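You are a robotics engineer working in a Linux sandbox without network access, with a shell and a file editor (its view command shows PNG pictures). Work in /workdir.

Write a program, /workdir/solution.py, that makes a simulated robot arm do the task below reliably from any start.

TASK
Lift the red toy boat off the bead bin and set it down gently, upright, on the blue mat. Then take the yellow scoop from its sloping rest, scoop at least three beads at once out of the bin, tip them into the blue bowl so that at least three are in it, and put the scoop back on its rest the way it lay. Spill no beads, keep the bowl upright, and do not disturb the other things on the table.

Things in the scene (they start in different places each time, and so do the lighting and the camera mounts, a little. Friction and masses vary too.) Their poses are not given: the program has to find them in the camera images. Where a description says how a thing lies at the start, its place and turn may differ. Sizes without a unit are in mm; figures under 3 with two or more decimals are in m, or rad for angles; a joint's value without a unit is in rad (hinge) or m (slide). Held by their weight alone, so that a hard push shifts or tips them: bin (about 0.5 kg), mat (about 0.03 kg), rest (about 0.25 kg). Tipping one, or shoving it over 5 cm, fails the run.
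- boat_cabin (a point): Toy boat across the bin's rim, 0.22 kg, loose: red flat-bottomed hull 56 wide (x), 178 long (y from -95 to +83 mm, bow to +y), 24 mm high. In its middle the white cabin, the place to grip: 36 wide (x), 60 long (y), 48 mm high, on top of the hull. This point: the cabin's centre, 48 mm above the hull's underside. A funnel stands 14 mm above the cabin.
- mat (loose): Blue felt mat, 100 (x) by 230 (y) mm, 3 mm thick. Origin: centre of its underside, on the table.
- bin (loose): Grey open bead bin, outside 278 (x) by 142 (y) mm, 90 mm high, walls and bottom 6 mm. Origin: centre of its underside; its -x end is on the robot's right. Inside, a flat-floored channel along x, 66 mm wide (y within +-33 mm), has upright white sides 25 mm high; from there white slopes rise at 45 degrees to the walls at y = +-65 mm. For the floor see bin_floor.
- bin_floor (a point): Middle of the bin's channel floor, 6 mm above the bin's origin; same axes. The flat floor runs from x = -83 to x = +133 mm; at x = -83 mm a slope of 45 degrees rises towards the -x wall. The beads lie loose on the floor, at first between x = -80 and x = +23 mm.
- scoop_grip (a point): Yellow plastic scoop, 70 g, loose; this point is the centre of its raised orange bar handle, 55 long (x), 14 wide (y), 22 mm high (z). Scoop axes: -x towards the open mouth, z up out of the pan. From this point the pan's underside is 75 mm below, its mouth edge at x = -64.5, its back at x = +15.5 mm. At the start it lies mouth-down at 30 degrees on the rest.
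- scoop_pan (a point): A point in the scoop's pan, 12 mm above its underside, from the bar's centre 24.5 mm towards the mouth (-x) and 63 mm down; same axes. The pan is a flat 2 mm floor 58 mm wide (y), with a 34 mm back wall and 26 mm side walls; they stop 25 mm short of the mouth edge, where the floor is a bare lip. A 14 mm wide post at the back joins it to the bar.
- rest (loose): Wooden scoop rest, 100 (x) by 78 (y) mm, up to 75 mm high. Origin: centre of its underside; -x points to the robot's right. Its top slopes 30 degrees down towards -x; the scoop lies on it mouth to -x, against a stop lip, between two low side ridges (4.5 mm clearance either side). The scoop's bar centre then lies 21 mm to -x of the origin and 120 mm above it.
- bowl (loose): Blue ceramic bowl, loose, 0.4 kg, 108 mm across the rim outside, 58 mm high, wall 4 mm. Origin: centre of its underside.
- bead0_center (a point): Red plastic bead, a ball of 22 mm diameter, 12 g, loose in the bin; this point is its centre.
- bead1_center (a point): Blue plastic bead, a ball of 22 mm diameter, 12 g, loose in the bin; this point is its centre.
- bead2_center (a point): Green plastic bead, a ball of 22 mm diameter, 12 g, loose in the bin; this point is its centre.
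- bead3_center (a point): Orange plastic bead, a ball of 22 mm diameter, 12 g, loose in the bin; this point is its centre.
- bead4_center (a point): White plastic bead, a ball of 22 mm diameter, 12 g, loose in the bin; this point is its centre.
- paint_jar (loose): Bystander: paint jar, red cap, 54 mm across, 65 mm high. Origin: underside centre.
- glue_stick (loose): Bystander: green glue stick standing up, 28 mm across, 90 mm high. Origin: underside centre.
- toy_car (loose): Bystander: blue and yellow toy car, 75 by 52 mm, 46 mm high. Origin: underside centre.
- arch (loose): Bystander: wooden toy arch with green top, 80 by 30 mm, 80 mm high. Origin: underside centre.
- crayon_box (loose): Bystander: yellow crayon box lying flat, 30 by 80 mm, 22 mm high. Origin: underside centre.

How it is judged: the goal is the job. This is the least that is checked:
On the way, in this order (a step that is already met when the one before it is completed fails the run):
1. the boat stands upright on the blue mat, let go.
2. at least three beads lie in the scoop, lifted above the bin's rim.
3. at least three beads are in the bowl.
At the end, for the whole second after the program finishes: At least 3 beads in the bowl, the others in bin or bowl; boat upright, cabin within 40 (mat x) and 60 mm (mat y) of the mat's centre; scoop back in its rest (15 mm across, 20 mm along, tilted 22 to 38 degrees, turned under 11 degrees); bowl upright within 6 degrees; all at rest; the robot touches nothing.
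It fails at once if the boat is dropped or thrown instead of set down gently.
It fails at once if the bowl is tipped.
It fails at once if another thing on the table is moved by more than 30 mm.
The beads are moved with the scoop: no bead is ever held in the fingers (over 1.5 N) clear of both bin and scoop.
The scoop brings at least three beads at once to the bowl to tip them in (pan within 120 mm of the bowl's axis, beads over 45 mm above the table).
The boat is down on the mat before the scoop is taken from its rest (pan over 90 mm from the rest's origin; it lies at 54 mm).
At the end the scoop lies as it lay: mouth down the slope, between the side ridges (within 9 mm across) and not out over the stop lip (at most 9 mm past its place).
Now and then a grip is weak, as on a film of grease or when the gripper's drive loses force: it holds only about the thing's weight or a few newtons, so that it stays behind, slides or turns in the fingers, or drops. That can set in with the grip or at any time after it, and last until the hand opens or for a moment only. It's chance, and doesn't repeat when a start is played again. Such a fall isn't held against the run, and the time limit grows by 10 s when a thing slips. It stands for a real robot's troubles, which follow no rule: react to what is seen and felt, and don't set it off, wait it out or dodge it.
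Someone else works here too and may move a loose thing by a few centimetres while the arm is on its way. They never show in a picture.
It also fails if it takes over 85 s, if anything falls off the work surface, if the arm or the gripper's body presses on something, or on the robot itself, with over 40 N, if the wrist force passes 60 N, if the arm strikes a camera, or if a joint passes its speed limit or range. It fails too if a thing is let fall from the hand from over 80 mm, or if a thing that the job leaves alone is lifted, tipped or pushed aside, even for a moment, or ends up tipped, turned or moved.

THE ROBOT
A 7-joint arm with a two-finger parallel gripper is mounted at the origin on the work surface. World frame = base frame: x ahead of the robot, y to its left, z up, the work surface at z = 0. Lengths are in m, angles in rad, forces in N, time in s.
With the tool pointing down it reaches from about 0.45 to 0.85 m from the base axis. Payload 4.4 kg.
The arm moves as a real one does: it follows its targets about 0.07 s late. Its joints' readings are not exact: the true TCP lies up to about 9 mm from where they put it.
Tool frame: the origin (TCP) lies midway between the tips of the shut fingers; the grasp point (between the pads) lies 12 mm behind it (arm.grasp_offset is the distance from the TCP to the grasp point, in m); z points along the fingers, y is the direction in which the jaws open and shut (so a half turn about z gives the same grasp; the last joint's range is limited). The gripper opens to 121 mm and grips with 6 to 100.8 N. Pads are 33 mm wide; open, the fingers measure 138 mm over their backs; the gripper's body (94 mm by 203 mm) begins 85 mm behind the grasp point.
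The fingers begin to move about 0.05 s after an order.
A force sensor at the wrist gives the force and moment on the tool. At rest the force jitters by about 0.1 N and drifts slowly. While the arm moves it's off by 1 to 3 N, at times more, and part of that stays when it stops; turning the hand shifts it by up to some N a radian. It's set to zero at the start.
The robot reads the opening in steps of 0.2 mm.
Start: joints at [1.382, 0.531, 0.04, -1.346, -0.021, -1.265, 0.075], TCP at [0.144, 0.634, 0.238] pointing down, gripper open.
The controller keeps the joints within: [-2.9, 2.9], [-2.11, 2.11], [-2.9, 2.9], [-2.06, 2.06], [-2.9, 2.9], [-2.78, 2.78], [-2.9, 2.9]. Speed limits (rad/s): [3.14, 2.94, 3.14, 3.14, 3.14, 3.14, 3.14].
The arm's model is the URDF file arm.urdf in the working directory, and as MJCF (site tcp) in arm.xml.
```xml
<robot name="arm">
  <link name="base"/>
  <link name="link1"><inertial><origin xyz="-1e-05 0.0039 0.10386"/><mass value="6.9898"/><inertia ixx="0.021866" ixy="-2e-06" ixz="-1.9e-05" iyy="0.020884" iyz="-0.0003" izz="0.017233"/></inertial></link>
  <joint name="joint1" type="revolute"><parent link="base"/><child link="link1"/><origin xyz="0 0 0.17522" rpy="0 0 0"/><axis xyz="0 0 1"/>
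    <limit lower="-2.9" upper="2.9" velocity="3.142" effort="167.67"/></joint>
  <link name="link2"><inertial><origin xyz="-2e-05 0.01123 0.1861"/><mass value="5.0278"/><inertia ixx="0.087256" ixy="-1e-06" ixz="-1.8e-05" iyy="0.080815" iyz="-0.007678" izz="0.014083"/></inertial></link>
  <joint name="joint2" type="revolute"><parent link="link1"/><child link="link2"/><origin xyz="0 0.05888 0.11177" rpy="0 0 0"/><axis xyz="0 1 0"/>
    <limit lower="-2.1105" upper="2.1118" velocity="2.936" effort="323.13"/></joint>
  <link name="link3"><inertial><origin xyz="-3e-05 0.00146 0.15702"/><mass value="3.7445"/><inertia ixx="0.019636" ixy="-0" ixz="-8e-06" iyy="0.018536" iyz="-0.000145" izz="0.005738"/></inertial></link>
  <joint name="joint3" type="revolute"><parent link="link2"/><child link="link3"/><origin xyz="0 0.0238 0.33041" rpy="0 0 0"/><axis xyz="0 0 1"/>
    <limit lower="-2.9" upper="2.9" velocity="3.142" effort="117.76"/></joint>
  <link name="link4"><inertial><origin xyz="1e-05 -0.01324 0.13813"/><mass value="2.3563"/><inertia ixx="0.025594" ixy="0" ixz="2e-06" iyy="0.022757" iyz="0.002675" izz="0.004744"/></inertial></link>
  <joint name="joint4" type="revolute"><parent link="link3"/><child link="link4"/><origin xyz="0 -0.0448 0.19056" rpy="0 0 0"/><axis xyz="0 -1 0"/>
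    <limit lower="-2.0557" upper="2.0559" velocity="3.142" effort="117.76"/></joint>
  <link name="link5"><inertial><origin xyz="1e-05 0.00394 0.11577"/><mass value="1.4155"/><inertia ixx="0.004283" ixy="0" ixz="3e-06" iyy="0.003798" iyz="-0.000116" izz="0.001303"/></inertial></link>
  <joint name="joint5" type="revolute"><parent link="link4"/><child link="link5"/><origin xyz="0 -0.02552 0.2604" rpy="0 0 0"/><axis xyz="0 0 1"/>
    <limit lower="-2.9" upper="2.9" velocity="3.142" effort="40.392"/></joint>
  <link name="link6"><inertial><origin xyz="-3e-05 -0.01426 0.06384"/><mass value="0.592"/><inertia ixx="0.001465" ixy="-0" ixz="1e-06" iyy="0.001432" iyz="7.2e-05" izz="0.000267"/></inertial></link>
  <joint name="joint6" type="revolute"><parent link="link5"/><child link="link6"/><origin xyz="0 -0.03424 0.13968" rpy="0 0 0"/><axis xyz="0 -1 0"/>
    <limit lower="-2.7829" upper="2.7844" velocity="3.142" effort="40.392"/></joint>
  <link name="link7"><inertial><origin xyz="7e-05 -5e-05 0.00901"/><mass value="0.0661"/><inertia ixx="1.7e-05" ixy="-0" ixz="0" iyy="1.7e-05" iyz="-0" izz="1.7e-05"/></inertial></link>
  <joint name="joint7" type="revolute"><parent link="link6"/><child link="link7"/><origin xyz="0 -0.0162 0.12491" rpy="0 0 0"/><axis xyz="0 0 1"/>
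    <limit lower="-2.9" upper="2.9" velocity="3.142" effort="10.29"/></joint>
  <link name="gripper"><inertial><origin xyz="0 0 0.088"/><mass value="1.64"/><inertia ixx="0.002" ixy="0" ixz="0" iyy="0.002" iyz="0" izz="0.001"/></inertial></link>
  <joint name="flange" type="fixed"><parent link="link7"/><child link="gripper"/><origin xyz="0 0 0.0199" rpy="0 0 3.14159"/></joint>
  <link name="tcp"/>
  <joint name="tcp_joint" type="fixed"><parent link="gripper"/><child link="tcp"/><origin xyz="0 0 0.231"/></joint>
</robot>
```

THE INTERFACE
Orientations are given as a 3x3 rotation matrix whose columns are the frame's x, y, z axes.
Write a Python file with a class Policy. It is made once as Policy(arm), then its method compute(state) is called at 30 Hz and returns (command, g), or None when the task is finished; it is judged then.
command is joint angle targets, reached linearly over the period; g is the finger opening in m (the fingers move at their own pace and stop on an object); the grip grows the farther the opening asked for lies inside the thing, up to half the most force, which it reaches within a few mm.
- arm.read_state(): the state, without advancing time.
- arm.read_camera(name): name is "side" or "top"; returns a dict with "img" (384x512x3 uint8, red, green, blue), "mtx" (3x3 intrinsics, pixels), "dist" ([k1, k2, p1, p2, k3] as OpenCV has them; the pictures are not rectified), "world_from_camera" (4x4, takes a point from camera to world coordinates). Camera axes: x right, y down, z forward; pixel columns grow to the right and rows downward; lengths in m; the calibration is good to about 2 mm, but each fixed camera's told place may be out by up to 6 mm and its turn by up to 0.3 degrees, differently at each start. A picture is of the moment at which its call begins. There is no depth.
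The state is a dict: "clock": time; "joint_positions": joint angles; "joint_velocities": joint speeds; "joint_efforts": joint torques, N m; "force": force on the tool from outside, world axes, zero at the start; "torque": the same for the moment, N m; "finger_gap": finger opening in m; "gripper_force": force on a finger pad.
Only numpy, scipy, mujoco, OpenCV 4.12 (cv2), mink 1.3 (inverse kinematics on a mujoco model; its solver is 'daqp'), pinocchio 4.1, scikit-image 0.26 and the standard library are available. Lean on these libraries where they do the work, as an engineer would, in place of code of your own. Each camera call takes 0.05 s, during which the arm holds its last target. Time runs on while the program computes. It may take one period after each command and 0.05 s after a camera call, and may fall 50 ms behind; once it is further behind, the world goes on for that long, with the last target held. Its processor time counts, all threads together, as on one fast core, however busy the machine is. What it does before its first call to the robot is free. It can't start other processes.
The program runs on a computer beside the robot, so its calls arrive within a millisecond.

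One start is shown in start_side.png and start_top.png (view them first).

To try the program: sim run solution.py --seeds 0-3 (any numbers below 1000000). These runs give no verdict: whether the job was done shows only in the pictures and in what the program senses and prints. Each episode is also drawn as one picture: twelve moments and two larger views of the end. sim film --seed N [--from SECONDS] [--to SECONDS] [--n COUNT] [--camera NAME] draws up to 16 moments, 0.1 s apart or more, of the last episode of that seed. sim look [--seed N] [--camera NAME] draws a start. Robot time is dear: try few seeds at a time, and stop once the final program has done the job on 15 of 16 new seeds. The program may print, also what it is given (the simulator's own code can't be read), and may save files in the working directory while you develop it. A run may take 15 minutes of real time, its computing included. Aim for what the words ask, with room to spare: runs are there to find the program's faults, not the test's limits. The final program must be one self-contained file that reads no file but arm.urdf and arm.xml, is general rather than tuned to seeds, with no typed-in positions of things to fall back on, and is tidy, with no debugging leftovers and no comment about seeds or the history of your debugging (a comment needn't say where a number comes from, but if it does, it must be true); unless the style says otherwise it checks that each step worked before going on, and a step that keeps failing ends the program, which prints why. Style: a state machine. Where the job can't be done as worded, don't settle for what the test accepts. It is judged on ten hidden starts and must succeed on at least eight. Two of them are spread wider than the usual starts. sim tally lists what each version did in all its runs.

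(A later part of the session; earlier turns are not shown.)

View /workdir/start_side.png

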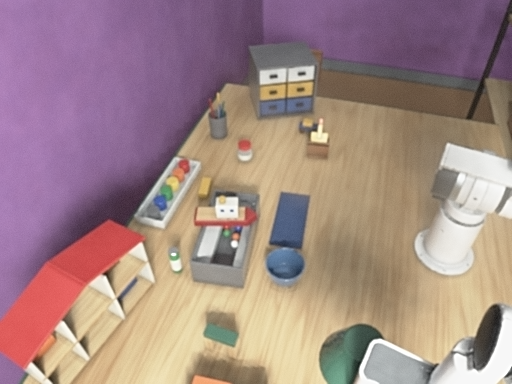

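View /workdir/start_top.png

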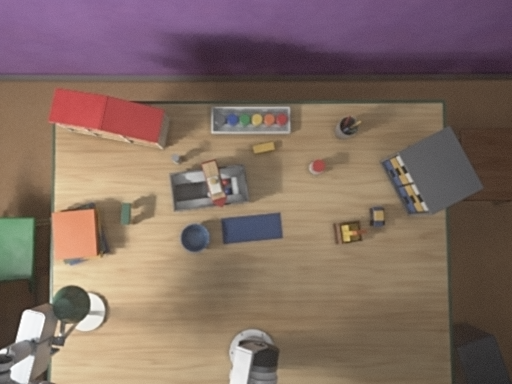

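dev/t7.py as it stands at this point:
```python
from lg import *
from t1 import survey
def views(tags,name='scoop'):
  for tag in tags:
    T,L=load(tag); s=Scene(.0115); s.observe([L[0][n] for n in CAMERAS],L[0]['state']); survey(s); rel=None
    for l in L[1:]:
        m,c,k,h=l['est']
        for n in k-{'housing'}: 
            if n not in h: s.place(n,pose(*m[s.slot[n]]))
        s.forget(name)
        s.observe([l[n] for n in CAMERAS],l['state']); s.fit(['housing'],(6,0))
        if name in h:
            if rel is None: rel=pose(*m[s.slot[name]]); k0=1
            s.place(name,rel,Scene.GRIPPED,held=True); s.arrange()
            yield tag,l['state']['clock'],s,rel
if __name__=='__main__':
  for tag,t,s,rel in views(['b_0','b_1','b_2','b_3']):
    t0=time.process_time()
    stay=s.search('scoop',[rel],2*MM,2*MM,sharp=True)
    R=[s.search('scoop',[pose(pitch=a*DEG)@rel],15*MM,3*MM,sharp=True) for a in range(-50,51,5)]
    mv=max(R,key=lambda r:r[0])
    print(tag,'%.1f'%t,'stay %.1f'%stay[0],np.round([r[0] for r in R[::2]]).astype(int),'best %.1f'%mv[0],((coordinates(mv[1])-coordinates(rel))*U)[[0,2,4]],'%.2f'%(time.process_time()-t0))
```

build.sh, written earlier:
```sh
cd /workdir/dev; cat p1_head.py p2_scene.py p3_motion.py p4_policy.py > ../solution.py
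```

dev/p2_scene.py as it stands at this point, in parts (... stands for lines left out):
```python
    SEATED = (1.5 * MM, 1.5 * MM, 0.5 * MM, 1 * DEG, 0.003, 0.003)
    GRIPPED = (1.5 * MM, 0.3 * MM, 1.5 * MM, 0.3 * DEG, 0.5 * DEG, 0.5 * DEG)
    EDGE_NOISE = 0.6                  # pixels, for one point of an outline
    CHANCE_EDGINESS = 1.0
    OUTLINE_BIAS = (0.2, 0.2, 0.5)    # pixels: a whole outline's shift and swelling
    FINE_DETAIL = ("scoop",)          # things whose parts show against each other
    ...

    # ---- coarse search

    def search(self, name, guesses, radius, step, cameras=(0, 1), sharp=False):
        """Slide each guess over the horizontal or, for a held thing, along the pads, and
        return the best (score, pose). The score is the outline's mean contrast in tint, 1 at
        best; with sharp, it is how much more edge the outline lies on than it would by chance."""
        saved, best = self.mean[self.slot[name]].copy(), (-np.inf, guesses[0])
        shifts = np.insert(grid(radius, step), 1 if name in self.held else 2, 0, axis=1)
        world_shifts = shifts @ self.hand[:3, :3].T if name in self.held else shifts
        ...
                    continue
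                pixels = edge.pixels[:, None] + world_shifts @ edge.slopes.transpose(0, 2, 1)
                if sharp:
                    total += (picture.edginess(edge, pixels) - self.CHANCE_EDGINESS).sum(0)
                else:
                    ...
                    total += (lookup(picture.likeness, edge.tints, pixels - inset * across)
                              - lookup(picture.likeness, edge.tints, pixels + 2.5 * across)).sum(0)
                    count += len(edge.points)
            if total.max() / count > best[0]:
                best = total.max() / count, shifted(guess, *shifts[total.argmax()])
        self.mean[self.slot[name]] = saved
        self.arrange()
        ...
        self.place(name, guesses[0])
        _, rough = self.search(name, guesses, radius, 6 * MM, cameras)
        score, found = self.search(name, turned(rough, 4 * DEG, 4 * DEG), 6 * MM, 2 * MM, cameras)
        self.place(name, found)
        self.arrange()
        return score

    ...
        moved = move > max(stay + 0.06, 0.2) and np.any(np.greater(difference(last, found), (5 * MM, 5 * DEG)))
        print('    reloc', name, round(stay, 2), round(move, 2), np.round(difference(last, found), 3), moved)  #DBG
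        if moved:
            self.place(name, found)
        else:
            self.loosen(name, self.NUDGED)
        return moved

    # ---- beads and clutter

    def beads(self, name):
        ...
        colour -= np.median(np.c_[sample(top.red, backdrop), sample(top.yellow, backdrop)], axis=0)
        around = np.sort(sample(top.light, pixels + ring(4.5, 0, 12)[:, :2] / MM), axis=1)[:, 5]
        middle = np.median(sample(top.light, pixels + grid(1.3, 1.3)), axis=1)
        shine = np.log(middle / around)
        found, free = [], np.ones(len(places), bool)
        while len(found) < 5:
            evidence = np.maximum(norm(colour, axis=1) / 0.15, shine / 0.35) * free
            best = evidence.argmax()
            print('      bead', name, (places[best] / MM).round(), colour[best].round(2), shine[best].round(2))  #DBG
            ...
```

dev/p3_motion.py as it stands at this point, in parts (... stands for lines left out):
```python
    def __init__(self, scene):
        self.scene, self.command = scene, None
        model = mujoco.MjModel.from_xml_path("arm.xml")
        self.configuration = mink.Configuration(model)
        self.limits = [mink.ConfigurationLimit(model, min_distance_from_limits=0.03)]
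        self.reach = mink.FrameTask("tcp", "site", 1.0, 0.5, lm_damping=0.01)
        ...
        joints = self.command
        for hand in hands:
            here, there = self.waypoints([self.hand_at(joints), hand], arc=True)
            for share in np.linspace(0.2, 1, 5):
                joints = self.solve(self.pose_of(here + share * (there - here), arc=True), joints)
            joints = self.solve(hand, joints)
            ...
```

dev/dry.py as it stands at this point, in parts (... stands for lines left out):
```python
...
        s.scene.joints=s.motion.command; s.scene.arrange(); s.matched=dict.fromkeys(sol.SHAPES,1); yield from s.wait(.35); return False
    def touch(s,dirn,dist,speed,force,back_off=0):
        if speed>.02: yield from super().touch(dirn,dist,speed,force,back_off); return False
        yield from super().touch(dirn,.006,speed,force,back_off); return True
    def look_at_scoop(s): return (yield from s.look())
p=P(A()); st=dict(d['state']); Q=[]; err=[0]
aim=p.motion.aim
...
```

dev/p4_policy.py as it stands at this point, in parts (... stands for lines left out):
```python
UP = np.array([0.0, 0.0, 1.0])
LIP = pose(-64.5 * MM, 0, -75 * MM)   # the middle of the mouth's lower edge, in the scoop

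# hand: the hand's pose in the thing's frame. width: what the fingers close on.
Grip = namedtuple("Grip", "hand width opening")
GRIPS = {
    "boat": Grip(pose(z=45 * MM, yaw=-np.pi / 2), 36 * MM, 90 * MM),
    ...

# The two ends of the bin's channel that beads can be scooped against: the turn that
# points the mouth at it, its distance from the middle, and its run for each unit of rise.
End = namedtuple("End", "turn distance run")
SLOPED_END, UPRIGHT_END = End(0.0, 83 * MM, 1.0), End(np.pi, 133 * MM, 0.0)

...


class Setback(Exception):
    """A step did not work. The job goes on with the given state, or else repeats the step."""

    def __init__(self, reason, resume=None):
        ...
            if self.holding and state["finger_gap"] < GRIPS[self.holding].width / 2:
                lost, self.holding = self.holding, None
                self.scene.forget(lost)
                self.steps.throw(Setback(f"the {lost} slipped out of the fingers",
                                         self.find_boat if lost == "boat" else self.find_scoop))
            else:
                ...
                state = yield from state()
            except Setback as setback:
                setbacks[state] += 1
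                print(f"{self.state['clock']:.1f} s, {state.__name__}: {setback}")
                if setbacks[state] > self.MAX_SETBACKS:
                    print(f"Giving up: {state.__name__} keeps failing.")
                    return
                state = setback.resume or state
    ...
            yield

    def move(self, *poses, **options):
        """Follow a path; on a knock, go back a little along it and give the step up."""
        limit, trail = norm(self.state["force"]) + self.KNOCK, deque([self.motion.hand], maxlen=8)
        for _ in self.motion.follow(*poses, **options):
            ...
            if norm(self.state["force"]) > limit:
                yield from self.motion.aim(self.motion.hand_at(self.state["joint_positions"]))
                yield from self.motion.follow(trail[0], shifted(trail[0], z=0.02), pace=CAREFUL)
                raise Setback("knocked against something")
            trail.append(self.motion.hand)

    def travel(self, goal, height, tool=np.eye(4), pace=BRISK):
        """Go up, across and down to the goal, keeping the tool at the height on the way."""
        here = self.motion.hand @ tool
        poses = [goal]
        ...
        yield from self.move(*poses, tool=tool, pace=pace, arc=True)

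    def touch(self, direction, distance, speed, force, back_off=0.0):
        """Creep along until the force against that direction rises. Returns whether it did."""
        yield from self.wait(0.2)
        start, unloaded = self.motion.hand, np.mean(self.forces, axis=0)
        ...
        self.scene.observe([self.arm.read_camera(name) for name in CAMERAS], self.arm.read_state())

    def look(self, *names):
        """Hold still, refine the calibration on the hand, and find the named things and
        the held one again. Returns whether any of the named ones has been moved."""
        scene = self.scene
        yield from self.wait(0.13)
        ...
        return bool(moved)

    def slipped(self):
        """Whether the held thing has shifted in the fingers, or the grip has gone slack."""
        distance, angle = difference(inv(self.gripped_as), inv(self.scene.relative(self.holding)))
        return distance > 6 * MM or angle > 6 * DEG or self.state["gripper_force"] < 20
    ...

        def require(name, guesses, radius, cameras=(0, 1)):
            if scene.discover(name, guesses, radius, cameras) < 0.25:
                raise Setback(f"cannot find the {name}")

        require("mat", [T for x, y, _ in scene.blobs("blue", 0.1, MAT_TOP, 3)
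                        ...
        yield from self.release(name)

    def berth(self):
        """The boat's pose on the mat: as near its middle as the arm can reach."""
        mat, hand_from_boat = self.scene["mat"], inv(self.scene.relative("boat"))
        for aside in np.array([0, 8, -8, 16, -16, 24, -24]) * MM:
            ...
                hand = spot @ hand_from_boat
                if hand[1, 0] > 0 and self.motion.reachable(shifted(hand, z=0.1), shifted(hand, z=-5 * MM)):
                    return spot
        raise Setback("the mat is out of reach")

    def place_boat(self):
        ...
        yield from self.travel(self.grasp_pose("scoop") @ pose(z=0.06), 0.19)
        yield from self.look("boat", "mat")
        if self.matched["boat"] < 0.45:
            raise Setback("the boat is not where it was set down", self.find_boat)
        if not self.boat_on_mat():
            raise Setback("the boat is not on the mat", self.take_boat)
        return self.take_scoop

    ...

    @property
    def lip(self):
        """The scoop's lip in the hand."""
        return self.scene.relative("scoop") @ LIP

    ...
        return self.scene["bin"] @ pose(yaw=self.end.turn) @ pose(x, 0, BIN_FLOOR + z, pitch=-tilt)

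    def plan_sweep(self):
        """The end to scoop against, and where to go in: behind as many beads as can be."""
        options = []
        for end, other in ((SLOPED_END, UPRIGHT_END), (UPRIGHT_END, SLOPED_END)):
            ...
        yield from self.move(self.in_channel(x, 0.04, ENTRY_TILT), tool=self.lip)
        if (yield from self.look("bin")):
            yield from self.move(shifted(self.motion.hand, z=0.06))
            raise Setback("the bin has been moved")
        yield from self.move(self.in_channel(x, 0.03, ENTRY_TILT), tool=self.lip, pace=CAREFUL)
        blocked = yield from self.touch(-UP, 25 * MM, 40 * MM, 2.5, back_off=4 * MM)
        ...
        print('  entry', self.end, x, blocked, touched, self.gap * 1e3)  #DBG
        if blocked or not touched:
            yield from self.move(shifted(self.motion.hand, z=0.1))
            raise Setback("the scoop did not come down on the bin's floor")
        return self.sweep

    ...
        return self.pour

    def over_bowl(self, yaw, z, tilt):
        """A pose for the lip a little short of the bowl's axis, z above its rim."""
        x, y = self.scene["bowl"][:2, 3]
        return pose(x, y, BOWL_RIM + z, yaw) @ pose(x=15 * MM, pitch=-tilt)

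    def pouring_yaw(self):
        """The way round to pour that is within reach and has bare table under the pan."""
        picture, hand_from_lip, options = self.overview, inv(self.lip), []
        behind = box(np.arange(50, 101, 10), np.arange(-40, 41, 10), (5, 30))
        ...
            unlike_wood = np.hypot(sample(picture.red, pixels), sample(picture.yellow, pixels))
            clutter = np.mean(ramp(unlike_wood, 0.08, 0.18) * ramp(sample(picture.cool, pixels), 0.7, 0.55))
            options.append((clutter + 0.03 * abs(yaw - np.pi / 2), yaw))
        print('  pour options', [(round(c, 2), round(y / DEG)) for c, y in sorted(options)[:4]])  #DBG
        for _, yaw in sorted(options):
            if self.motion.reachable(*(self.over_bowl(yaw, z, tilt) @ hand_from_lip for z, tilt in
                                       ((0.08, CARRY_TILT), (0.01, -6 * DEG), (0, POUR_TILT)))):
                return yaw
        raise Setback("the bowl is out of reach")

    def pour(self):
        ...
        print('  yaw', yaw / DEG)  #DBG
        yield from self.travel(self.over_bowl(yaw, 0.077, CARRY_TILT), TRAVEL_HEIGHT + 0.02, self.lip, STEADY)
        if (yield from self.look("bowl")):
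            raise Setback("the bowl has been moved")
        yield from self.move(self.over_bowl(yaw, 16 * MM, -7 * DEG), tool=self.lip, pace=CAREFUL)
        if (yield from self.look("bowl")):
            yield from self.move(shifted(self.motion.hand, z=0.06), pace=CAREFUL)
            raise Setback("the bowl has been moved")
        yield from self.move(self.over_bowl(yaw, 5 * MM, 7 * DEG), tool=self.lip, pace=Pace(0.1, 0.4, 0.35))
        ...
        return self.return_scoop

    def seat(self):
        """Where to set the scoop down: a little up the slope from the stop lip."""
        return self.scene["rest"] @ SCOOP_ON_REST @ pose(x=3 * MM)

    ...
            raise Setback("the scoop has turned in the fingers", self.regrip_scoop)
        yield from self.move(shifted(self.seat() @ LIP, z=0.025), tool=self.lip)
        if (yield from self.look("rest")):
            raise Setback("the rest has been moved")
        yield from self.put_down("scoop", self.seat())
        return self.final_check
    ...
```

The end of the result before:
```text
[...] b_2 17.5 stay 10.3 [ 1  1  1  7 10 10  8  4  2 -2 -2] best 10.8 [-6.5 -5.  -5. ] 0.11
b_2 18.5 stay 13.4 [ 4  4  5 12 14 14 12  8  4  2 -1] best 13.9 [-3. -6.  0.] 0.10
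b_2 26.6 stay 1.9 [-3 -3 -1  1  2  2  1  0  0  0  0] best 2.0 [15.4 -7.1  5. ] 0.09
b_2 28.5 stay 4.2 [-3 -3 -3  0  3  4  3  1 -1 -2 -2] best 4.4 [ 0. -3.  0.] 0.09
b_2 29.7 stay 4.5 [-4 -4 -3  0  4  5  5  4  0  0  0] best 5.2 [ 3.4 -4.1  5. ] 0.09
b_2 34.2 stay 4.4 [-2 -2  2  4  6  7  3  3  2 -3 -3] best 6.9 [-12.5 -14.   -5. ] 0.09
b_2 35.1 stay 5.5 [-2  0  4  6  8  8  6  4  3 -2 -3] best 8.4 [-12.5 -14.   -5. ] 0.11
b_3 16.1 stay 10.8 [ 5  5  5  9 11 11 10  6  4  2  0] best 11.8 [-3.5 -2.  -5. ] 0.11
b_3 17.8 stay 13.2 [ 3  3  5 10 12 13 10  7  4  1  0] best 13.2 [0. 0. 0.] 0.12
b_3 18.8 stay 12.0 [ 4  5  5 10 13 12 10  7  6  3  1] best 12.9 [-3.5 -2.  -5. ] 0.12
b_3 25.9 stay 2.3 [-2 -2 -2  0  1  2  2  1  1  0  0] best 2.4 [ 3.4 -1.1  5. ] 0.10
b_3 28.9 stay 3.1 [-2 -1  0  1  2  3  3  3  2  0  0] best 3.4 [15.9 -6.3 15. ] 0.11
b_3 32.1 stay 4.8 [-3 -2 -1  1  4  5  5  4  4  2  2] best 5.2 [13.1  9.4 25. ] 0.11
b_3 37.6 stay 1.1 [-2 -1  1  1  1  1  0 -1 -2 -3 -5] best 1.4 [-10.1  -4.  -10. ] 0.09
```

```bash
cd /workdir/dev; python - <<'E'
s=open('p2_scene.py').read()
s=s.replace('cameras=(0, 1), sharp=False):','cameras=(0, 1), sharp=False, stiffness=0.0):')
s=s.replace('''it is how much more edge the outline lies on than it would by chance."""''','''it is how much more edge the outline lies on than it would by chance.
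        Sliding costs the stiffness for each metre."""''')
s=s.replace('''            if total.max() / count > best[0]:
                best = total.max() / count, shifted(guess, *shifts[total.argmax()])''','''            scores = total / count - stiffness * norm(shifts, axis=1)
            if scores.max() > best[0]:
                best = scores.max(), shifted(guess, *shifts[scores.argmax()])''')
s=s.replace('''    # ---- beads and clutter''','''    def relocate_held(self, name):
        """Search for a held thing that may have slid or turned between the pads."""
        last = self.relative(name)
        stay, _ = self.search(name, [last], 2 * MM, 2 * MM, sharp=True)
        turns = [pose(pitch=turn) @ last for turn in np.arange(-60, 61, 5) * DEG]
        move, found = self.search(name, turns, 21 * MM, 3 * MM, sharp=True, stiffness=0.12 / MM)
        shifted_in_hand = move > stay + max(1.8, 0.15 * move)
        print('    reloc held', name, round(stay, 1), round(move, 1), np.round(difference(last, found), 3), shifted_in_hand)  #DBG
        slack = np.array([1 * MM, 0.1 * MM, 1 * MM, 0.1 * DEG, 0.1 * DEG, 0.1 * DEG])
        slack[4 if name == "scoop" else 5] = 1 * DEG   # the turn about the jaws' axis
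        if shifted_in_hand:
            self.place(name, found, 4 * slack, held=True)
        else:
            self.loosen(name, 0.5 * slack)

    def recover(self, name, guesses, radius):
        """Find a thing that has fallen and may lie askew. Returns its score."""
        if not self.discover(name, guesses, radius):
            return 0.0
        score, found = self.search(name, [self[name]], 4 * MM, 2 * MM, sharp=True)
        for size in (2, 2, 2, 1, 1, 1, 0.5, 0.5):
            steps = size * np.diag([0, 0, 4 * MM, 5 * DEG, 6 * DEG, 6 * DEG])[2:]
            tries = [pose(*coordinates(found) + step) for step in np.r_[steps, -steps]]
            score, found = max((score, found), self.search(name, tries, 10 * MM, 2.5 * MM, sharp=True),
                               key=lambda result: result[0])
        self.place(name, found, self.ASKEW)
        self.fit([name], (2, 0, 0))
        print('    recover', name, score, (coordinates(self[name]) * [1e3, 1e3, 1e3, 57.3, 57.3, 57.3]).round(1))  #DBG
        return self.search(name, [self[name]], 2 * MM, 2 * MM)[0]

    # ---- beads and clutter''')
s=s.replace('''    NUDGED =''','''    ASKEW = (5 * MM, 5 * MM, 4 * MM, 5 * DEG, 5 * DEG, 5 * DEG)
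    NUDGED =''',1)
s=s.replace('''        if moved:
            self.place(name, found)''','''        if moved:
            self.place(name, found)''')
s=s.replace('''        shine = np.log(middle / around)
''','''        shine = np.log(middle / around)
        if name == "scoop":   # no bead is yellower than the pan, which shines between them
            colour[:, 1], shine = np.minimum(colour[:, 1], 0), 0 * shine
''')
open('p2_scene.py','w').write(s)

s=open('p3_motion.py').read()
s=s.replace('''        self.configuration = mink''','''        model.joint("joint4").range[1] = -0.3   # the elbow stays bent, and on one side
        self.configuration = mink''')
a=s.index('            for share in np.linspace(0.2'); b=s.index('        return True\n')
s=s[:a]+'''            for point in np.linspace(here, there, 7)[1:]:
                target = self.pose_of(point, arc=True)
                joints = self.solve(target, joints, iterations=4)
                distance, angle = difference(target, self.hand_at(joints))
                if distance > 0.5 * MM or angle > 0.3 * DEG:
                    return False
'''+s[b:]
open('p3_motion.py','w').write(s)
E
cat > p4_policy.py <<'E'


# ----------------------------------------------------------------- the job

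UP = np.array([0.0, 0.0, 1.0])
LIP = pose(-64.5 * MM, 0, -75 * MM)   # the middle of the mouth's lower edge, in the scoop

# hand: the hand's pose in the thing's frame. width: what the fingers close on.
Grip = namedtuple("Grip", "hand width opening")
GRIPS = {
    "boat": Grip(pose(z=45 * MM, yaw=-np.pi / 2), 36 * MM, 90 * MM),
    # Above the loaded scoop's centre of mass, and leaning so that the hand
    # tilts about as far one way as the other during the job.
    "scoop": Grip(pose(x=-13 * MM, z=-2 * MM, pitch=15 * DEG), 14 * MM, 56 * MM),
}

# The two ends of the bin's channel that beads can be scooped against: the turn that
# points the mouth at it, its distance from the middle, and its run for each unit of rise.
End = namedtuple("End", "turn distance run")
SLOPED_END, UPRIGHT_END = End(0.0, 83 * MM, 1.0), End(np.pi, 133 * MM, 0.0)

# Tilts of the scoop; positive is mouth down.
ENTRY_TILT, SWEEP_TILT, CARRY_TILT, SHOW_TILT, POUR_TILT = np.array([35, 10, -14, -28, 30]) * DEG
TRAVEL_HEIGHT = 0.115   # for the lowest point of a load: above bin, boat and bystanders
BEADS_WANTED = 3


class Setback(Exception):
    """A step did not work. The job goes on with the given state, or else repeats the step."""

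    def __init__(self, reason, resume=None):
        super().__init__(reason)
        self.resume = resume


class Policy:
    MAX_SETBACKS = 3   # for each state
    KNOCK = 10.0       # N at the wrist
    FIRM = 20.0        # N on a pad

    def __init__(self, arm):
        self.arm = arm
        self.scene = Scene(arm.grasp_offset)
        self.motion = Motion(self.scene)
        self.state, self.forces = None, deque(maxlen=4)
        self.opening = GRIPS["boat"].opening
        self.holding = None       # the name of the thing in the fingers
        self.gripped_as = None    # its pose in the hand when it was gripped
        self.scoop_at_rest = True
        self.loaded = False       # whether there may be beads in the scoop
        self.delivered = False    # whether the beads are done with
        self.bin_beads = None     # bead centres in the bin's frame, if they are known
        self.end = SLOPED_END     # the end of the channel that the scoop faces
        self.overview = None      # a top picture with the bowl's surroundings in view
        self.steps = self.run()

    def compute(self, state):
        self.state = state
        self.forces.append(state["force"])
        if self.motion.command is None:
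            self.motion.command = np.array(state["joint_positions"])
        try:
            if self.holding and state["finger_gap"] < GRIPS[self.holding].width / 2:
                lost, self.holding = self.holding, None
                self.scene.forget(lost)
                self.steps.throw(Setback(f"the {lost} slipped out of the fingers",
                                         self.find_boat if lost == "boat" else self.find_scoop))
            else:
                next(self.steps)
        except StopIteration:
            return None
        return self.motion.command, self.opening

    def run(self):
        state, setbacks = self.survey, Counter()
        while state:
            print(round(self.state["clock"], 2), state.__name__)  #DBG
            try:
                state = yield from state()
            except Setback as setback:
                setbacks[state] += 1
                print(f"{self.state['clock']:.1f} s, {state.__name__}: {setback}")
                if setbacks[state] > self.MAX_SETBACKS:
                    print(f"Giving up: {state.__name__} keeps failing.")
                    return
                state = setback.resume or state

    # ---- moving and gripping

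    def wait(self, seconds):
        for _ in range(round(seconds / PERIOD)):
            yield

    def move(self, *poses, **options):
        """Follow a path; on a knock, go back a little along it and give the step up."""
        limit, trail = norm(self.state["force"]) + self.KNOCK, deque([self.motion.hand], maxlen=8)
        for _ in self.motion.follow(*poses, **options):
            yield
            if norm(self.state["force"]) > limit:
                yield from self.motion.aim(trail[max(-3, -len(trail))])
                yield from self.motion.follow(trail[0], shifted(trail[0], z=0.04), pace=CAREFUL)
                raise Setback("knocked against something")
            trail.append(self.motion.hand)

    def travel(self, goal, height, tool=np.eye(4), pace=BRISK):
        """Go up, across and down to the goal, keeping the tool at the height on the way."""
        here = self.motion.hand @ tool
        poses = [goal]
        if norm(goal[:2, 3] - here[:2, 3]) > 0.015 or difference(here, goal)[1] > 10 * DEG:
            poses = [shifted(T, z=height - T[2, 3]) for T in (here, goal) if T[2, 3] < height - 5 * MM] + poses
        yield from self.move(*poses, tool=tool, pace=pace, arc=True)

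    def touch(self, direction, distance, speed, force, back_off=0.0):
        """Creep along until the force against that direction rises. Returns whether it did."""
        yield from self.wait(0.23)
        start, unloaded = self.motion.hand, np.mean(self.forces, axis=0)
        for gone in np.arange(0, distance, speed * PERIOD):
            yield from self.motion.aim(shifted(start, *direction * gone))
            change = self.state["force"] - unloaded
            if -change @ direction > force or norm(change) > 2.5 * force:
                print('  touch', round(self.state['clock'], 2), round(gone * 1e3, 1), change.round(1))  #DBG
                yield from self.motion.aim(shifted(start, *direction * (gone - back_off)))
                return True
        return False

    def grip_for(self, name):
        """The hand's pose in a thing's frame; half a turn on if the last joint needs that."""
        x, y, _, yaw, _, _ = coordinates(self.scene[name] @ GRIPS[name].hand)
        too_far = abs(wrap(yaw - np.arctan2(y, x))) > 158 * DEG
        return GRIPS[name].hand @ pose(yaw=np.pi * too_far)

    def grasp_pose(self, name, above=0.0):
        return self.scene[name] @ self.grip_for(name) @ pose(z=above)

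    def pick_up(self, name, look, resume):
        """Go to a thing, grip it, lift it a little and check that it came along."""
        self.opening = GRIPS[name].opening
        if difference(self.motion.hand, self.grasp_pose(name, 0.065))[0] > 0.02:
            yield from self.travel(self.grasp_pose(name, 0.065), 0.2)
        yield from look()
        yield from self.move(self.grasp_pose(name, 0.055), self.grasp_pose(name))
        if (yield from look()):
            yield from self.move(self.motion.hand @ pose(z=0.065))
            raise Setback(f"the {name} has been moved")
        if difference(self.motion.hand, self.grasp_pose(name))[0] > 1.5 * MM:
            yield from self.move(self.grasp_pose(name), pace=CAREFUL)
        lay, grip = self.scene[name], self.grip_for(name)
        x, _, z = (inv(self.motion.hand) @ lay @ grip)[:3, 3]
        self.opening = 0.0
        for _ in self.wait(1.0):
            yield
            if self.state["gripper_force"] > self.FIRM:
                break
        yield from self.wait(0.15)
        print('  gripped', self.state['finger_gap'], self.state['gripper_force'], self.state['force'].round(1))  #DBG
        if abs(self.state["finger_gap"] - GRIPS[name].width) > 4 * MM or self.state["gripper_force"] < self.FIRM:
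            yield from self.release(name)
            raise Setback(f"the fingers did not close firmly on the {name}")
        # The jaws centre and square the thing; along the pads it stays as it was seen.
        self.holding, self.gripped_as = name, pose(x, 0, z) @ inv(grip)
        self.scene.place(name, self.gripped_as, Scene.GRIPPED, held=True)
        yield from self.move(shifted(self.motion.hand, z=0.025), pace=CAREFUL)
        yield from self.look()
        if self.slipped():
            yield from self.put_down(name, lay @ pose(x=3 * MM * (name == "scoop")))
            raise Setback(f"the {name} slid in the fingers", resume)

    def put_down(self, name, spot):
        """Lower the held thing on to a spot by touch, and let go."""
        in_hand = self.scene.relative(name)
        height = np.clip((self.motion.hand @ in_hand)[2, 3] - spot[2, 3], 3 * MM, 8 * MM)
        yield from self.move(shifted(spot, z=height), tool=in_hand, pace=CAREFUL)
        touched = yield from self.touch(-UP, height + 8 * MM, 10 * MM, 1.1, back_off=0.7 * MM)
        print('  down', name, touched, ((self.motion.hand @ in_hand)[2, 3] - spot[2, 3]) * 1e3)  #DBG
        self.scene.place(name, spot)
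        yield from self.release(name)

    def release(self, name):
        self.holding, self.opening = None, GRIPS[name].width + 30 * MM
        for _ in self.wait(1.0):
            yield
            if self.state["finger_gap"] > self.opening - 8 * MM:
                break
        yield from self.move(self.motion.hand @ pose(z=0.065), pace=BRISK)

    def stand_aside(self, height=0.26):
        """Swing the hand away so that both cameras see the place it has left, and look."""
        x, y, _, yaw, _, _ = coordinates(self.motion.hand)
        bearing = np.arctan2(y, x)
        swing = -35 * DEG if bearing > -20 * DEG else 50 * DEG
        goal = pose(yaw=bearing + swing) @ pose(0.52, 0, height, yaw - bearing)
        yield from self.travel(goal, height)
        yield from self.look()

    # ---- looking

    def take_pictures(self):
        self.scene.observe([self.arm.read_camera(name) for name in CAMERAS], self.arm.read_state())

    def look(self, *names):
        """Hold still, refine the calibration on the hand, and find the named things and
        the held one again. Returns whether any of the named ones has been moved."""
        scene = self.scene
        yield from self.wait(0.13)
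        self.take_pictures()
        q = scene.fit(["housing"], (6, 0))
        moved = [name for name in names if scene.relocate(name)]
        if self.holding:
            scene.relocate_held(self.holding)
            names += (self.holding,)
        self.matched = scene.fit(names)
        print('  look', round(self.state['clock'], 1), round(q['housing'], 2), {k: (round(float(v), 2), (coordinates(scene.relative(k)) * [1e3, 1e3, 1e3, 57.3, 57.3, 57.3]).round(1).tolist()) for k, v in self.matched.items()})  #DBG
        yield
        return bool(moved)

    def slipped(self):
        """Whether the held thing has shifted in the fingers, or the grip has gone slack."""
        distance, angle = difference(inv(self.gripped_as), inv(self.scene.relative(self.holding)))
        return distance > 6 * MM or angle > 5 * DEG or self.state["gripper_force"] < self.FIRM

    def count_bin_beads(self):
        """Note where the beads lie in the bin, if the top camera can see all of its floor."""
        beads, in_view = self.scene.beads("bin")
        print('  bin beads', len(beads), in_view)  #DBG
        if in_view > 0.97:
            self.bin_beads = beads

    # ---- states: the boat

    def survey(self):
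        scene, top = self.scene, (0,)
        yield
        self.take_pictures()

        def require(name, guesses, radius, cameras=(0, 1)):
            if scene.discover(name, guesses, radius, cameras) < Scene.FOUND:
                raise Setback(f"cannot find the {name}")

        require("mat", [T for x, y, _ in scene.blobs("blue", 0.1, MAT_TOP, 3)
                        for T in turned(pose(x, y), 40 * DEG, 8 * DEG)], 0.04, top)
        require("bowl", [pose(x, y) for x, y, _ in scene.blobs("blue", 0.06, BOWL_RIM, 6)
                         if np.any(np.abs(apply(inv(scene["mat"]), (x, y, 0))[:2]) > (0.07, 0.135))], 0.03, top)
        require("bin", [T for x, y, _ in scene.blobs("grey", 0.2, BIN_RIM, 3)
                        for T in turned(pose(x, y, yaw=np.pi / 2), 40 * DEG, 8 * DEG)], 0.06, top)
        scene.fit(["mat", "bowl", "bin"], (7, 2, 0))
        require("boat", [T for x in (-0.05, 0.05)
                         for T in turned(scene["bin"] @ pose(x, 0, BIN_RIM), 32 * DEG, 8 * DEG)], 0.05)
        require("scoop", [T for x, y, _ in scene.blobs("yellow", 0.06, 0.06, 4)
                          for T in turned(pose(x, y, yaw=np.pi / 2) @ SCOOP_ON_REST, 40 * DEG, 10 * DEG)], 0.03)
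        scene.place("rest", scene["scoop"] @ inv(SCOOP_ON_REST))
        scene.seat_scoop()
        scene.fit(["boat", "scoop", "rest"], (2, 0, 0))
        self.overview = scene.pictures[0]
        yield
        # Draw the hand in and up before swinging round, clear of what stands near its start.
        hand = self.motion.hand
        yield from self.move(shifted(hand, *-0.28 * hand[:2, 3], 0.08), self.grasp_pose("boat", 0.08),
                             pace=BRISK, arc=True)
        return self.take_boat

    def take_boat(self):
        yield from self.pick_up("boat", lambda: self.look("boat"), self.take_boat)
        return self.place_boat

    def berth(self):
        """The boat's pose on the mat: as near its middle as the arm can reach."""
        hand_from_boat = inv(self.scene.relative("boat"))
        for aside in np.array([0, 7, -7, 14, -14, 21, -21]) * MM:
            for turn in (0, np.pi):
                spot = self.scene["mat"] @ pose(aside, 0, MAT_TOP, turn) @ pose(y=6 * MM)
                hand = spot @ hand_from_boat
                if hand[1, 0] > 0 and self.motion.reachable(shifted(hand, z=0.1), shifted(hand, z=-5 * MM)):
                    return spot
        raise Setback("the mat is out of reach")

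    def place_boat(self):
        scene, spot = self.scene, self.berth()
        way = np.linspace((self.motion.hand @ scene.relative("boat"))[:2, 3], spot[:2, 3], 10)
        near_scoop = norm(way - scene["scoop"][:2, 3], axis=1).min() < 0.15
        height = 0.165 if near_scoop else TRAVEL_HEIGHT
        yield from self.travel(shifted(spot, z=0.1), height, scene.relative("boat"), Pace(0.5, 1.5, 1.8))
        yield from self.look("mat")
        yield from self.move(shifted(self.berth(), z=0.1), shifted(self.berth(), z=0.025), tool=scene.relative("boat"))
        yield from self.look("mat")
        yield from self.put_down("boat", self.berth())
        return self.check_boat

    def boat_on_mat(self):
        x, y, z = (inv(self.scene["mat"]) @ self.scene["boat"])[:3, 3]
        upright = self.scene["boat"][2, 2] > np.cos(6 * DEG)
        return abs(x) < 30 * MM and abs(y) < 45 * MM and z < 10 * MM and upright

    def check_boat(self):
        self.opening = GRIPS["scoop"].opening
        yield from self.travel(self.grasp_pose("scoop", 0.065), 0.2)
        yield from self.look("boat", "mat", "bin")
        if self.matched["boat"] < 0.5:
            raise Setback("the boat is not where it was set down", self.find_boat)
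        if not self.boat_on_mat():
            raise Setback("the boat is not on the mat", self.take_boat)
        self.count_bin_beads()
        self.overview = self.scene.pictures[0]
        return self.take_scoop

    def find_boat(self):
        scene, (x, y) = self.scene, self.motion.hand[:2, 3]
        self.opening = GRIPS["boat"].opening
        scene.forget("boat")
        yield from self.stand_aside()
        scene.relocate("bin")
        guesses = [pose(x, y, z, yaw) for z in (MAT_TOP / 2, BIN_RIM) for yaw in np.arange(0, 360, 12) * DEG]
        if scene.recover("boat", guesses, 0.16) < Scene.FOUND or scene["boat"][2, 2] < np.cos(40 * DEG):
            print("Giving up: the boat has not landed upright, and cannot be gripped by its cabin.")
            return None
        return self.take_boat

    # ---- states: the scoop

    def look_at_scoop(self):
        scene = self.scene
        moved = yield from self.look("scoop")
        if self.scoop_at_rest:
            if moved:
                scene.place("rest", scene["scoop"] @ inv(SCOOP_ON_REST))
            scene.seat_scoop()
            scene.fit(["scoop", "rest"])
        return moved

    def take_scoop(self):
        yield from self.pick_up("scoop", self.look_at_scoop, self.take_scoop)
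        self.scoop_at_rest = False
        if self.delivered:
            return self.return_scoop
        return self.empty_scoop if self.loaded else self.enter_bin

    def find_scoop(self):
        scene, lost_at = self.scene, self.motion.hand[:2, 3]
        self.opening, self.scoop_at_rest = GRIPS["scoop"].opening, False
        yield from self.stand_aside()
        for name in ("bin", "rest"):
            scene.relocate(name)
        guesses = [scene["rest"] @ SCOOP_ON_REST]
        for x, y, _ in scene.blobs("yellow", 0.06, 0.03, 5):
            if norm((x, y) - lost_at) < 0.25:
                guesses += [pose(x, y, z, yaw, pitch) @ inv(LIP) @ pose(x=-0.04)
                            for z, pitch in ((3 * MM, 0), (25 * MM, -25 * DEG), (25 * MM, 20 * DEG))
                            for yaw in np.arange(0, 360, 15) * DEG]
        if scene.recover("scoop", guesses, 0.03) < Scene.FOUND or scene["scoop"][2, 2] < np.cos(50 * DEG):
            print("Giving up: the scoop has not landed on its pan, and cannot be gripped by its bar.")
            return None
        self.bin_beads = None
        return self.take_scoop

    def regrip_scoop(self):
        """Stand the scoop on the floor of the bin, where no bead can get away, and let go."""
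        places = np.arange(-self.end.distance + 10 * MM, 125 * MM - self.end.distance, 4 * MM)
        beads = self.beads_along(self.end)
        x = max(places, key=lambda x: np.min(np.abs(beads - x - 42 * MM), initial=1))
        pace = STEADY if self.loaded else BRISK
        yield from self.travel(self.in_channel(x, 0.13, CARRY_TILT / 2), TRAVEL_HEIGHT + 0.02, self.lip, pace)
        yield from self.look("bin")
        yield from self.move(self.in_channel(x, 0.05, 0), tool=self.lip)
        yield from self.look("bin")
        yield from self.move(self.in_channel(x, 0.03, 5 * DEG), tool=self.lip, pace=CAREFUL)
        yield from self.touch(-UP, 45 * MM, 20 * MM, 2.0, back_off=1.5 * MM)
        self.scene.place("scoop", self.in_channel(x, 0, 0) @ inv(LIP))
        yield from self.release("scoop")
        self.bin_beads = None
        return self.find_scoop

    # ---- states: the beads

    @property
    def lip(self):
        """The scoop's lip in the hand."""
        return self.scene.relative("scoop") @ LIP

    def in_channel(self, x, z, tilt):
        """A pose for the lip: x behind the bin's middle, seen from the end faced, z above its floor."""
        return self.scene["bin"] @ pose(yaw=self.end.turn) @ pose(x, 0, BIN_FLOOR + z, pitch=-tilt)

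    def lip_in_channel(self):
        x, _, z = (inv(self.in_channel(0, 0, 0)) @ self.motion.hand @ self.lip)[:3, 3]
        return x, z

    def beads_along(self, end):
        return np.array([bead[0] * np.cos(end.turn) for bead in self.bin_beads or []])

    def plan_sweep(self):
        """The end to scoop against, and where to go in: behind as many beads as can be."""
        options = []
        for end, other in ((SLOPED_END, UPRIGHT_END), (UPRIGHT_END, SLOPED_END)):
            beads = self.beads_along(end)
            for x in np.arange(other.distance - 76 * MM, 40 * MM - end.distance, -4 * MM):
                room = np.min(np.maximum(x - beads - 13 * MM, beads - x - 36 * MM), initial=10 * MM)
                ahead = np.sum(beads < x)
                merit = room > 0, min(ahead, BEADS_WANTED), end is SLOPED_END, ahead, room, x
                options.append((merit, end, x))
        return max(options)[1:]

    def empty_scoop(self):
        """Let the scoop's beads roll back into the bin."""
        yield from self.travel(self.in_channel(-0.03, 0.13, CARRY_TILT), TRAVEL_HEIGHT + 0.02, self.lip, STEADY)
        yield from self.move(self.in_channel(-0.03, 0.045, -5 * DEG), self.in_channel(-0.03, 0.03, POUR_TILT),
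                             tool=self.lip, pace=Pace(0.3, 1.1, 0.9))
        yield from self.wait(0.3)
        self.loaded, self.bin_beads = False, None
        return self.enter_bin

    def enter_bin(self):
        if self.bin_beads is None:
            yield from self.stand_aside()
            self.count_bin_beads()
        self.end, x = self.plan_sweep()
        yield from self.travel(self.in_channel(x, 0.1, ENTRY_TILT), TRAVEL_HEIGHT, self.lip)
        for z in (0.04, 0.03):
            if (yield from self.look("bin")):
                yield from self.travel(shifted(self.motion.hand @ self.lip, z=0.06), 0, self.lip)
                self.bin_beads = None
                raise Setback("the bin has been moved")
            if self.slipped():
                raise Setback("the scoop has shifted in the fingers", self.regrip_scoop)
            yield from self.move(self.in_channel(x, z, ENTRY_TILT), tool=self.lip)
        blocked = yield from self.touch(-UP, 24 * MM, 35 * MM, 2.5, back_off=4 * MM)
        if blocked or not (yield from self.touch(-UP, 14 * MM, 10 * MM, 1.5, back_off=2.2 * MM)):
            yield from self.move(shifted(self.motion.hand, z=0.1))
            self.bin_beads = None
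            raise Setback("the scoop did not come down on the bin's floor")
        print('  entry', self.end, x, self.lip_in_channel())  #DBG
        return self.sweep

    def sweep(self):
        """Push the beads against the channel's end until the lip is under them, then run
        the lip up that end to the wall, tilting the pan back so that they roll in."""
        end, (_, z) = self.end, self.lip_in_channel()
        self.loaded = True
        try:
            yield from self.move(self.in_channel(6 * MM - end.distance, z, SWEEP_TILT), tool=self.lip, pace=CAREFUL)
            yield from self.touch(-self.in_channel(0, 0, 0)[:3, 0], 14 * MM, 12 * MM, 0.8)
            x, _ = self.lip_in_channel()
            print('  end at', x * 1e3, z * 1e3)  #DBG
            climb = ((14 * MM, SWEEP_TILT), (22 * MM, -12 * DEG), (43 * MM, CARRY_TILT))
            yield from self.move(*(self.in_channel(x - 1 * MM - end.run * rise, z + rise, tilt)
                                   for rise, tilt in climb), tool=self.lip, pace=Pace(0.08, 0.4, 0.7))
        except Setback as setback:
            raise Setback(str(setback), self.check_load) from None
        yield from self.wait(0.25)
        return self.check_load

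    def check_load(self):
        x = 25 * MM - self.end.distance
        yield from self.move(shifted(self.motion.hand @ self.lip, *self.in_channel(0, 0, 0)[:2, 0] * 0.01, 0.03),
                             self.in_channel(x, 0.13, CARRY_TILT), tool=self.lip)
        yield from self.look("bowl")
        if self.slipped():
            raise Setback("the scoop has shifted in the fingers", self.regrip_scoop)
        yield from self.move(self.in_channel(x, 0.145, SHOW_TILT), tool=self.lip)
        yield from self.look()
        beads, in_view = self.scene.beads("scoop")
        # The pan holds two beads in a row, so one in front of the back row means three or more.
        count = max(len(beads), BEADS_WANTED * any(bead[0] < -14 * MM for bead in beads))
        print('  load', len(beads), count, in_view)  #DBG
        if count < BEADS_WANTED <= len(self.bin_beads or []) and in_view > 0.5:
            raise Setback("too few beads in the scoop", self.empty_scoop)
        self.bin_beads = None
        return self.pour

    def over_bowl(self, yaw, z, tilt):
        """A pose for the lip a little short of the bowl's axis, z above its rim."""
        x, y = self.scene["bowl"][:2, 3]
        return pose(x, y, BOWL_RIM + z, yaw) @ pose(x=15 * MM, pitch=-tilt)

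    def pouring_yaw(self):
        """The way round to pour that is within reach and has bare table under the pan."""
        picture, hand_from_lip, options = self.overview, inv(self.lip), []
        behind = box(np.arange(50, 101, 10), np.arange(-40, 41, 10), (5, 30))
        for yaw in np.arange(-30, 211, 15) * DEG:
            pixels = picture.project(apply(self.over_bowl(yaw, 0, 0), behind))[None]
            unlike_wood = np.hypot(sample(picture.red, pixels), sample(picture.yellow, pixels))
            clutter = np.mean(ramp(unlike_wood, 0.08, 0.18) * ramp(sample(picture.cool, pixels), 0.7, 0.55))
            options.append((clutter + 0.03 * abs(yaw - np.pi / 2), yaw))
        print('  pour options', [(round(float(c), 2), round(y / DEG)) for c, y in sorted(options)[:6]])  #DBG
        for _, yaw in sorted(options):
            if self.motion.reachable(*(self.over_bowl(yaw, z, tilt) @ hand_from_lip for z, tilt in
                                       ((0.08, CARRY_TILT), (0.01, -7 * DEG), (0, POUR_TILT)))):
                return yaw
        raise Setback("the bowl is out of reach")

    def pour(self):
        yaw = self.pouring_yaw()
        print('  yaw', yaw / DEG)  #DBG
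        yield from self.travel(self.over_bowl(yaw, 0.077, CARRY_TILT), TRAVEL_HEIGHT + 0.02, self.lip, STEADY)
        if (yield from self.look("bowl")):
            raise Setback("the bowl has been moved")
        yield from self.move(self.over_bowl(yaw, 17 * MM, -7 * DEG), tool=self.lip, pace=CAREFUL)
        if (yield from self.look("bowl")):
            yield from self.move(shifted(self.motion.hand, z=0.06), pace=CAREFUL)
            raise Setback("the bowl has been moved")
        yield from self.move(self.over_bowl(yaw, 6 * MM, 7 * DEG), tool=self.lip, pace=Pace(0.1, 0.4, 0.35))
        yield from self.move(self.over_bowl(yaw, -1 * MM, POUR_TILT), tool=self.lip, pace=CAREFUL)
        yield from self.wait(0.15)
        yield from self.move(self.over_bowl(yaw, 0.03, POUR_TILT), tool=self.lip)
        yield from self.look()
        if self.slipped():
            raise Setback("the scoop has shifted in the fingers", self.regrip_scoop)
        self.loaded = False
        return self.check_bowl

    def check_bowl(self):
        yield from self.travel(shifted(self.seat() @ LIP, z=0.07), TRAVEL_HEIGHT, self.lip)
        yield from self.look("bowl", "bin")
        self.count_bin_beads()
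        in_bowl, in_bin = len(self.scene.beads("bowl")[0]), len(self.bin_beads or [])
        print('  bowl', in_bowl)  #DBG
        if in_bin >= BEADS_WANTED or in_bowl < BEADS_WANTED <= in_bowl + in_bin:
            raise Setback(f"only {in_bowl} beads seen in the bowl", self.enter_bin)
        if in_bowl < BEADS_WANTED:
            print(f"Only {in_bowl} beads seen in the bowl, and too few left in the bin to make it up.")
        self.delivered = True
        return self.return_scoop

    def seat(self):
        """Where to set the scoop down: a little up the slope from the stop lip."""
        return self.scene["rest"] @ SCOOP_ON_REST @ pose(x=3 * MM)

    def return_scoop(self):
        for height in (0.07, 0.025):
            yield from self.travel(shifted(self.seat() @ LIP, z=height), TRAVEL_HEIGHT, self.lip)
            if (yield from self.look("rest")):
                raise Setback("the rest has been moved")
            if self.slipped():
                raise Setback("the scoop has shifted in the fingers", self.regrip_scoop)
        yield from self.put_down("scoop", self.seat())
        return self.final_check

    def final_check(self):
        scene = self.scene
        scene.loosen("scoop", Scene.ASKEW)
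        yield from self.look("scoop", "rest")
        along, across, above, *angles = coordinates(inv(scene["rest"] @ SCOOP_ON_REST) @ scene["scoop"])
        print('  final', np.round([along * 1e3, across * 1e3, above * 1e3, *np.degrees(angles)], 1))  #DBG
        if self.matched["scoop"] < 0.5:
            raise Setback("the scoop is not where it was set down", self.find_scoop)
        if not -7 * MM < along < 15 * MM or abs(across) > 7 * MM or np.abs(angles).max() > 6 * DEG:
            raise Setback("the scoop does not lie properly on its rest", self.find_scoop)
        return None
E
sed -i 's/^    CHANCE_EDGINESS/    FOUND = 0.25                      # the least score of a thing that has been found\n    CHANCE_EDGINESS/' p2_scene.py
sh build.sh; sed -i 's/    def look_at_scoop(s).*/&\n    def check_load(s):\n        s.scene.beads=lambda n:([np.zeros(3)]*(0 if n=="bin" else 4),1.)\n        return (yield from super().check_load())/' dry.py
for i in 0 1 2 3 4 5 6 7 8 9 10 11; do python dry.py $i | grep 'DRY\|yaw\| s, \|options' | tr '\n' ' '; echo; done
cat > t8.py <<'E'
from t7 import *
for tag,t,s,rel in views(['b_0','b_1','b_2','b_3']):
    if 24<t<26.7: print(tag,t,len(s.beads('scoop')[0]))
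E
python t8.py
```

```text
  pour options [(0.01, 90), (0.01, 75), (0.01, 105), (0.02, 60), (0.02, 120), (0.02, 45)]   yaw 90.0 DRY 36.9 ikerr 0.0 [-0.61  0.16 -0.42 -2.03 -0.69 -1.45 -2.32] [ 1.41  0.78  0.04 -1.35  0.44 -0.61  0.11] [1.49 0.98 2.22 1.17 0.89 0.97 1.51] 
  pour options [(0.02, 135), (0.03, 30), (0.03, 150), (0.04, 165), (0.04, 15), (0.05, 0)]   yaw 135.0 DRY 37.6 ikerr 0.0 [-0.64  0.17 -0.39 -2.03 -0.69 -1.32 -2.35] [ 1.41  0.7   0.04 -1.35  0.42 -0.62  0.08] [1.61 0.98 0.96 1.04 0.89 0.86 1.95] 
  pour options [(0.03, 30), (0.04, 15), (0.05, 0), (0.06, 195), (0.06, 210), (0.07, 180)]   yaw 29.999999999999996 DRY 37.2 ikerr 0.0 [-0.37  0.16 -0.06 -2.03 -0.62 -1.87 -1.74] [ 1.41  1.05  0.04 -0.64  0.43 -0.61  0.41] [1.45 0.98 0.23 0.92 0.71 0.84 1.77] 
  pour options [(0.0, 90), (0.01, 75), (0.01, 105), (0.02, 120), (0.02, 60), (0.02, 135)]   yaw 90.0 DRY 38.6 ikerr 0.0 [-0.78  0.16 -0.15 -2.03 -0.79 -1.69 -2.6 ] [ 1.41  0.87  0.04 -1.01  0.36 -0.6   0.08] [1.65 0.98 0.71 0.92 0.93 0.85 2.05] 
  pour options [(0.0, 90), (0.01, 75), (0.01, 105), (0.02, 120), (0.02, 60), (0.02, 45)]   yaw 90.0 DRY 37.6 ikerr 0.0 [-0.64  0.16 -0.24 -2.03 -0.7  -1.5  -2.29] [ 1.41  0.78  0.04 -1.21  0.41 -0.61  0.16] [1.74 0.98 0.98 0.92 0.86 0.85 1.78] 
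  pour options [(0.01, 90), (0.02, 105), (0.02, 120), (0.02, 75), (0.02, 135), (0.03, 60)]   yaw 90.0 DRY 37.1 ikerr 0.0 [-0.71  0.16 -0.26 -2.03 -0.72 -1.5  -2.36] [ 1.41  0.79  0.04 -1.35  0.44 -0.61  0.4 ] [1.46 0.98 0.99 0.97 0.92 0.85 1.5 ] 
  pour options [(0.0, 90), (0.01, 75), (0.01, 105), (0.02, 120), (0.02, 60), (0.02, 45)]   yaw 90.0 DRY 36.3 ikerr 0.0 [-0.5   0.17 -0.55 -2.03 -0.64 -1.5  -2.18] [ 1.41  0.83  0.04 -1.29  0.52 -0.64  0.32] [1.41 0.98 0.95 1.03 1.23 0.85 2.01] 
  pour options [(0.0, 90), (0.01, 75), (0.01, 105), (0.02, 120), (0.02, 60), (0.02, 45)]   yaw 90.0 DRY 37.7 ikerr 0.0 [-0.54  0.16 -0.56 -2.03 -0.58 -1.89 -2.25] [ 1.41  1.09  0.04 -0.56  0.54 -0.65  0.11] [1.77 0.98 1.03 1.41 1.28 0.96 1.81] 
  pour options [(0.0, 90), (0.01, 75), (0.01, 105), (0.02, 120), (0.02, 60), (0.02, 135)]   yaw 90.0 DRY 36.8 ikerr 0.0 [-0.66  0.17 -0.46 -2.03 -0.61 -1.44 -2.31] [ 1.41  0.73  0.04 -1.3   0.46 -0.63  0.29] [1.48 0.98 0.94 1.49 1.19 1.02 2.27] 
  pour options [(0.04, 165), (0.05, 180), (0.05, 150), (0.05, -15), (0.05, 195), (0.06, 210)]   yaw 180.0 DRY 46.5 ikerr 0.1 [-1.02  0.16 -0.5  -2.03 -0.83 -2.35 -2.09] [ 1.41  1.23  0.77 -0.33  0.87 -0.6   2.73] [1.55 0.98 2.17 1.1  1.41 0.89 2.15] 
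  pour options [(0.0, 90), (0.01, 75), (0.01, 105), (0.02, 120), (0.02, 60), (0.02, 45)]   yaw 90.0 DRY 37.4 ikerr 0.0 [-0.61  0.16 -0.5  -2.03 -0.65 -1.47 -2.45] [ 1.41  0.73  0.04 -1.24  0.47 -0.63  0.08] [1.51 0.98 0.93 1.56 1.12 1.11 1.84] 
  pour options [(0.02, 120), (0.02, 135), (0.02, 105), (0.03, 150), (0.04, 165), (0.04, 15)]   yaw 119.99999999999999 DRY 38.7 ikerr 0.0 [-0.65  0.17 -0.2  -2.03 -0.57 -1.63 -2.37] [ 1.41  0.93  0.04 -0.79  0.43 -0.6   0.49] [1.48 0.98 0.91 1.72 0.9  1.15 1.69] 
      bead scoop [-25.  15. -62.] [-0.1 -0.6] -0.0
      bead scoop [-22. -15. -62.] [ 0.4 -0.2] -0.0
      bead scoop [  2.  12. -62.] [ 0.  -0.4] 0.0
      bead scoop [ -4. -12. -62.] [ 0.1 -0.2] -0.0
      bead scoop [-37.   0. -62.] [0.  0.1] 0.0
b_0 25.0 4
      bead scoop [-31.  15. -62.] [ 0.  -0.8] -0.0
      bead scoop [-10.   6. -62.] [ 0.4 -0.4] 0.0
      bead scoop [ -1. -12. -62.] [-0.  -0.4] 0.0
      bead scoop [-22. -15. -62.] [-0.2 -0.1] -0.0
      bead scoop [-37.  -3. -62.] [0.  0.1] -0.0
b_1 25.55 4
      bead scoop [-16.  15. -62.] [-0.1 -0.6] -0.0
      bead scoop [ -1.  -9. -62.] [ 0.2 -0.2] -0.0
      bead scoop [  2.  12. -62.] [-0.1 -0.2] 0.0
      bead scoop [-19.  -3. -62.] [0.  0.1] 0.0
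b_2 26.6333 3
      bead scoop [-34.  15. -62.] [-0.2 -0.4] -0.0
      bead scoop [-25. -15. -62.] [ 0.3 -0.1] -0.0
      bead scoop [-16.   6. -62.] [-0.3  0. ] 0.0
      bead scoop [  2.  15. -62.] [ 0.2 -0. ] 0.0
      bead scoop [-40.  -3. -62.] [0.  0.1] 0.0
b_3 25.95 4
```

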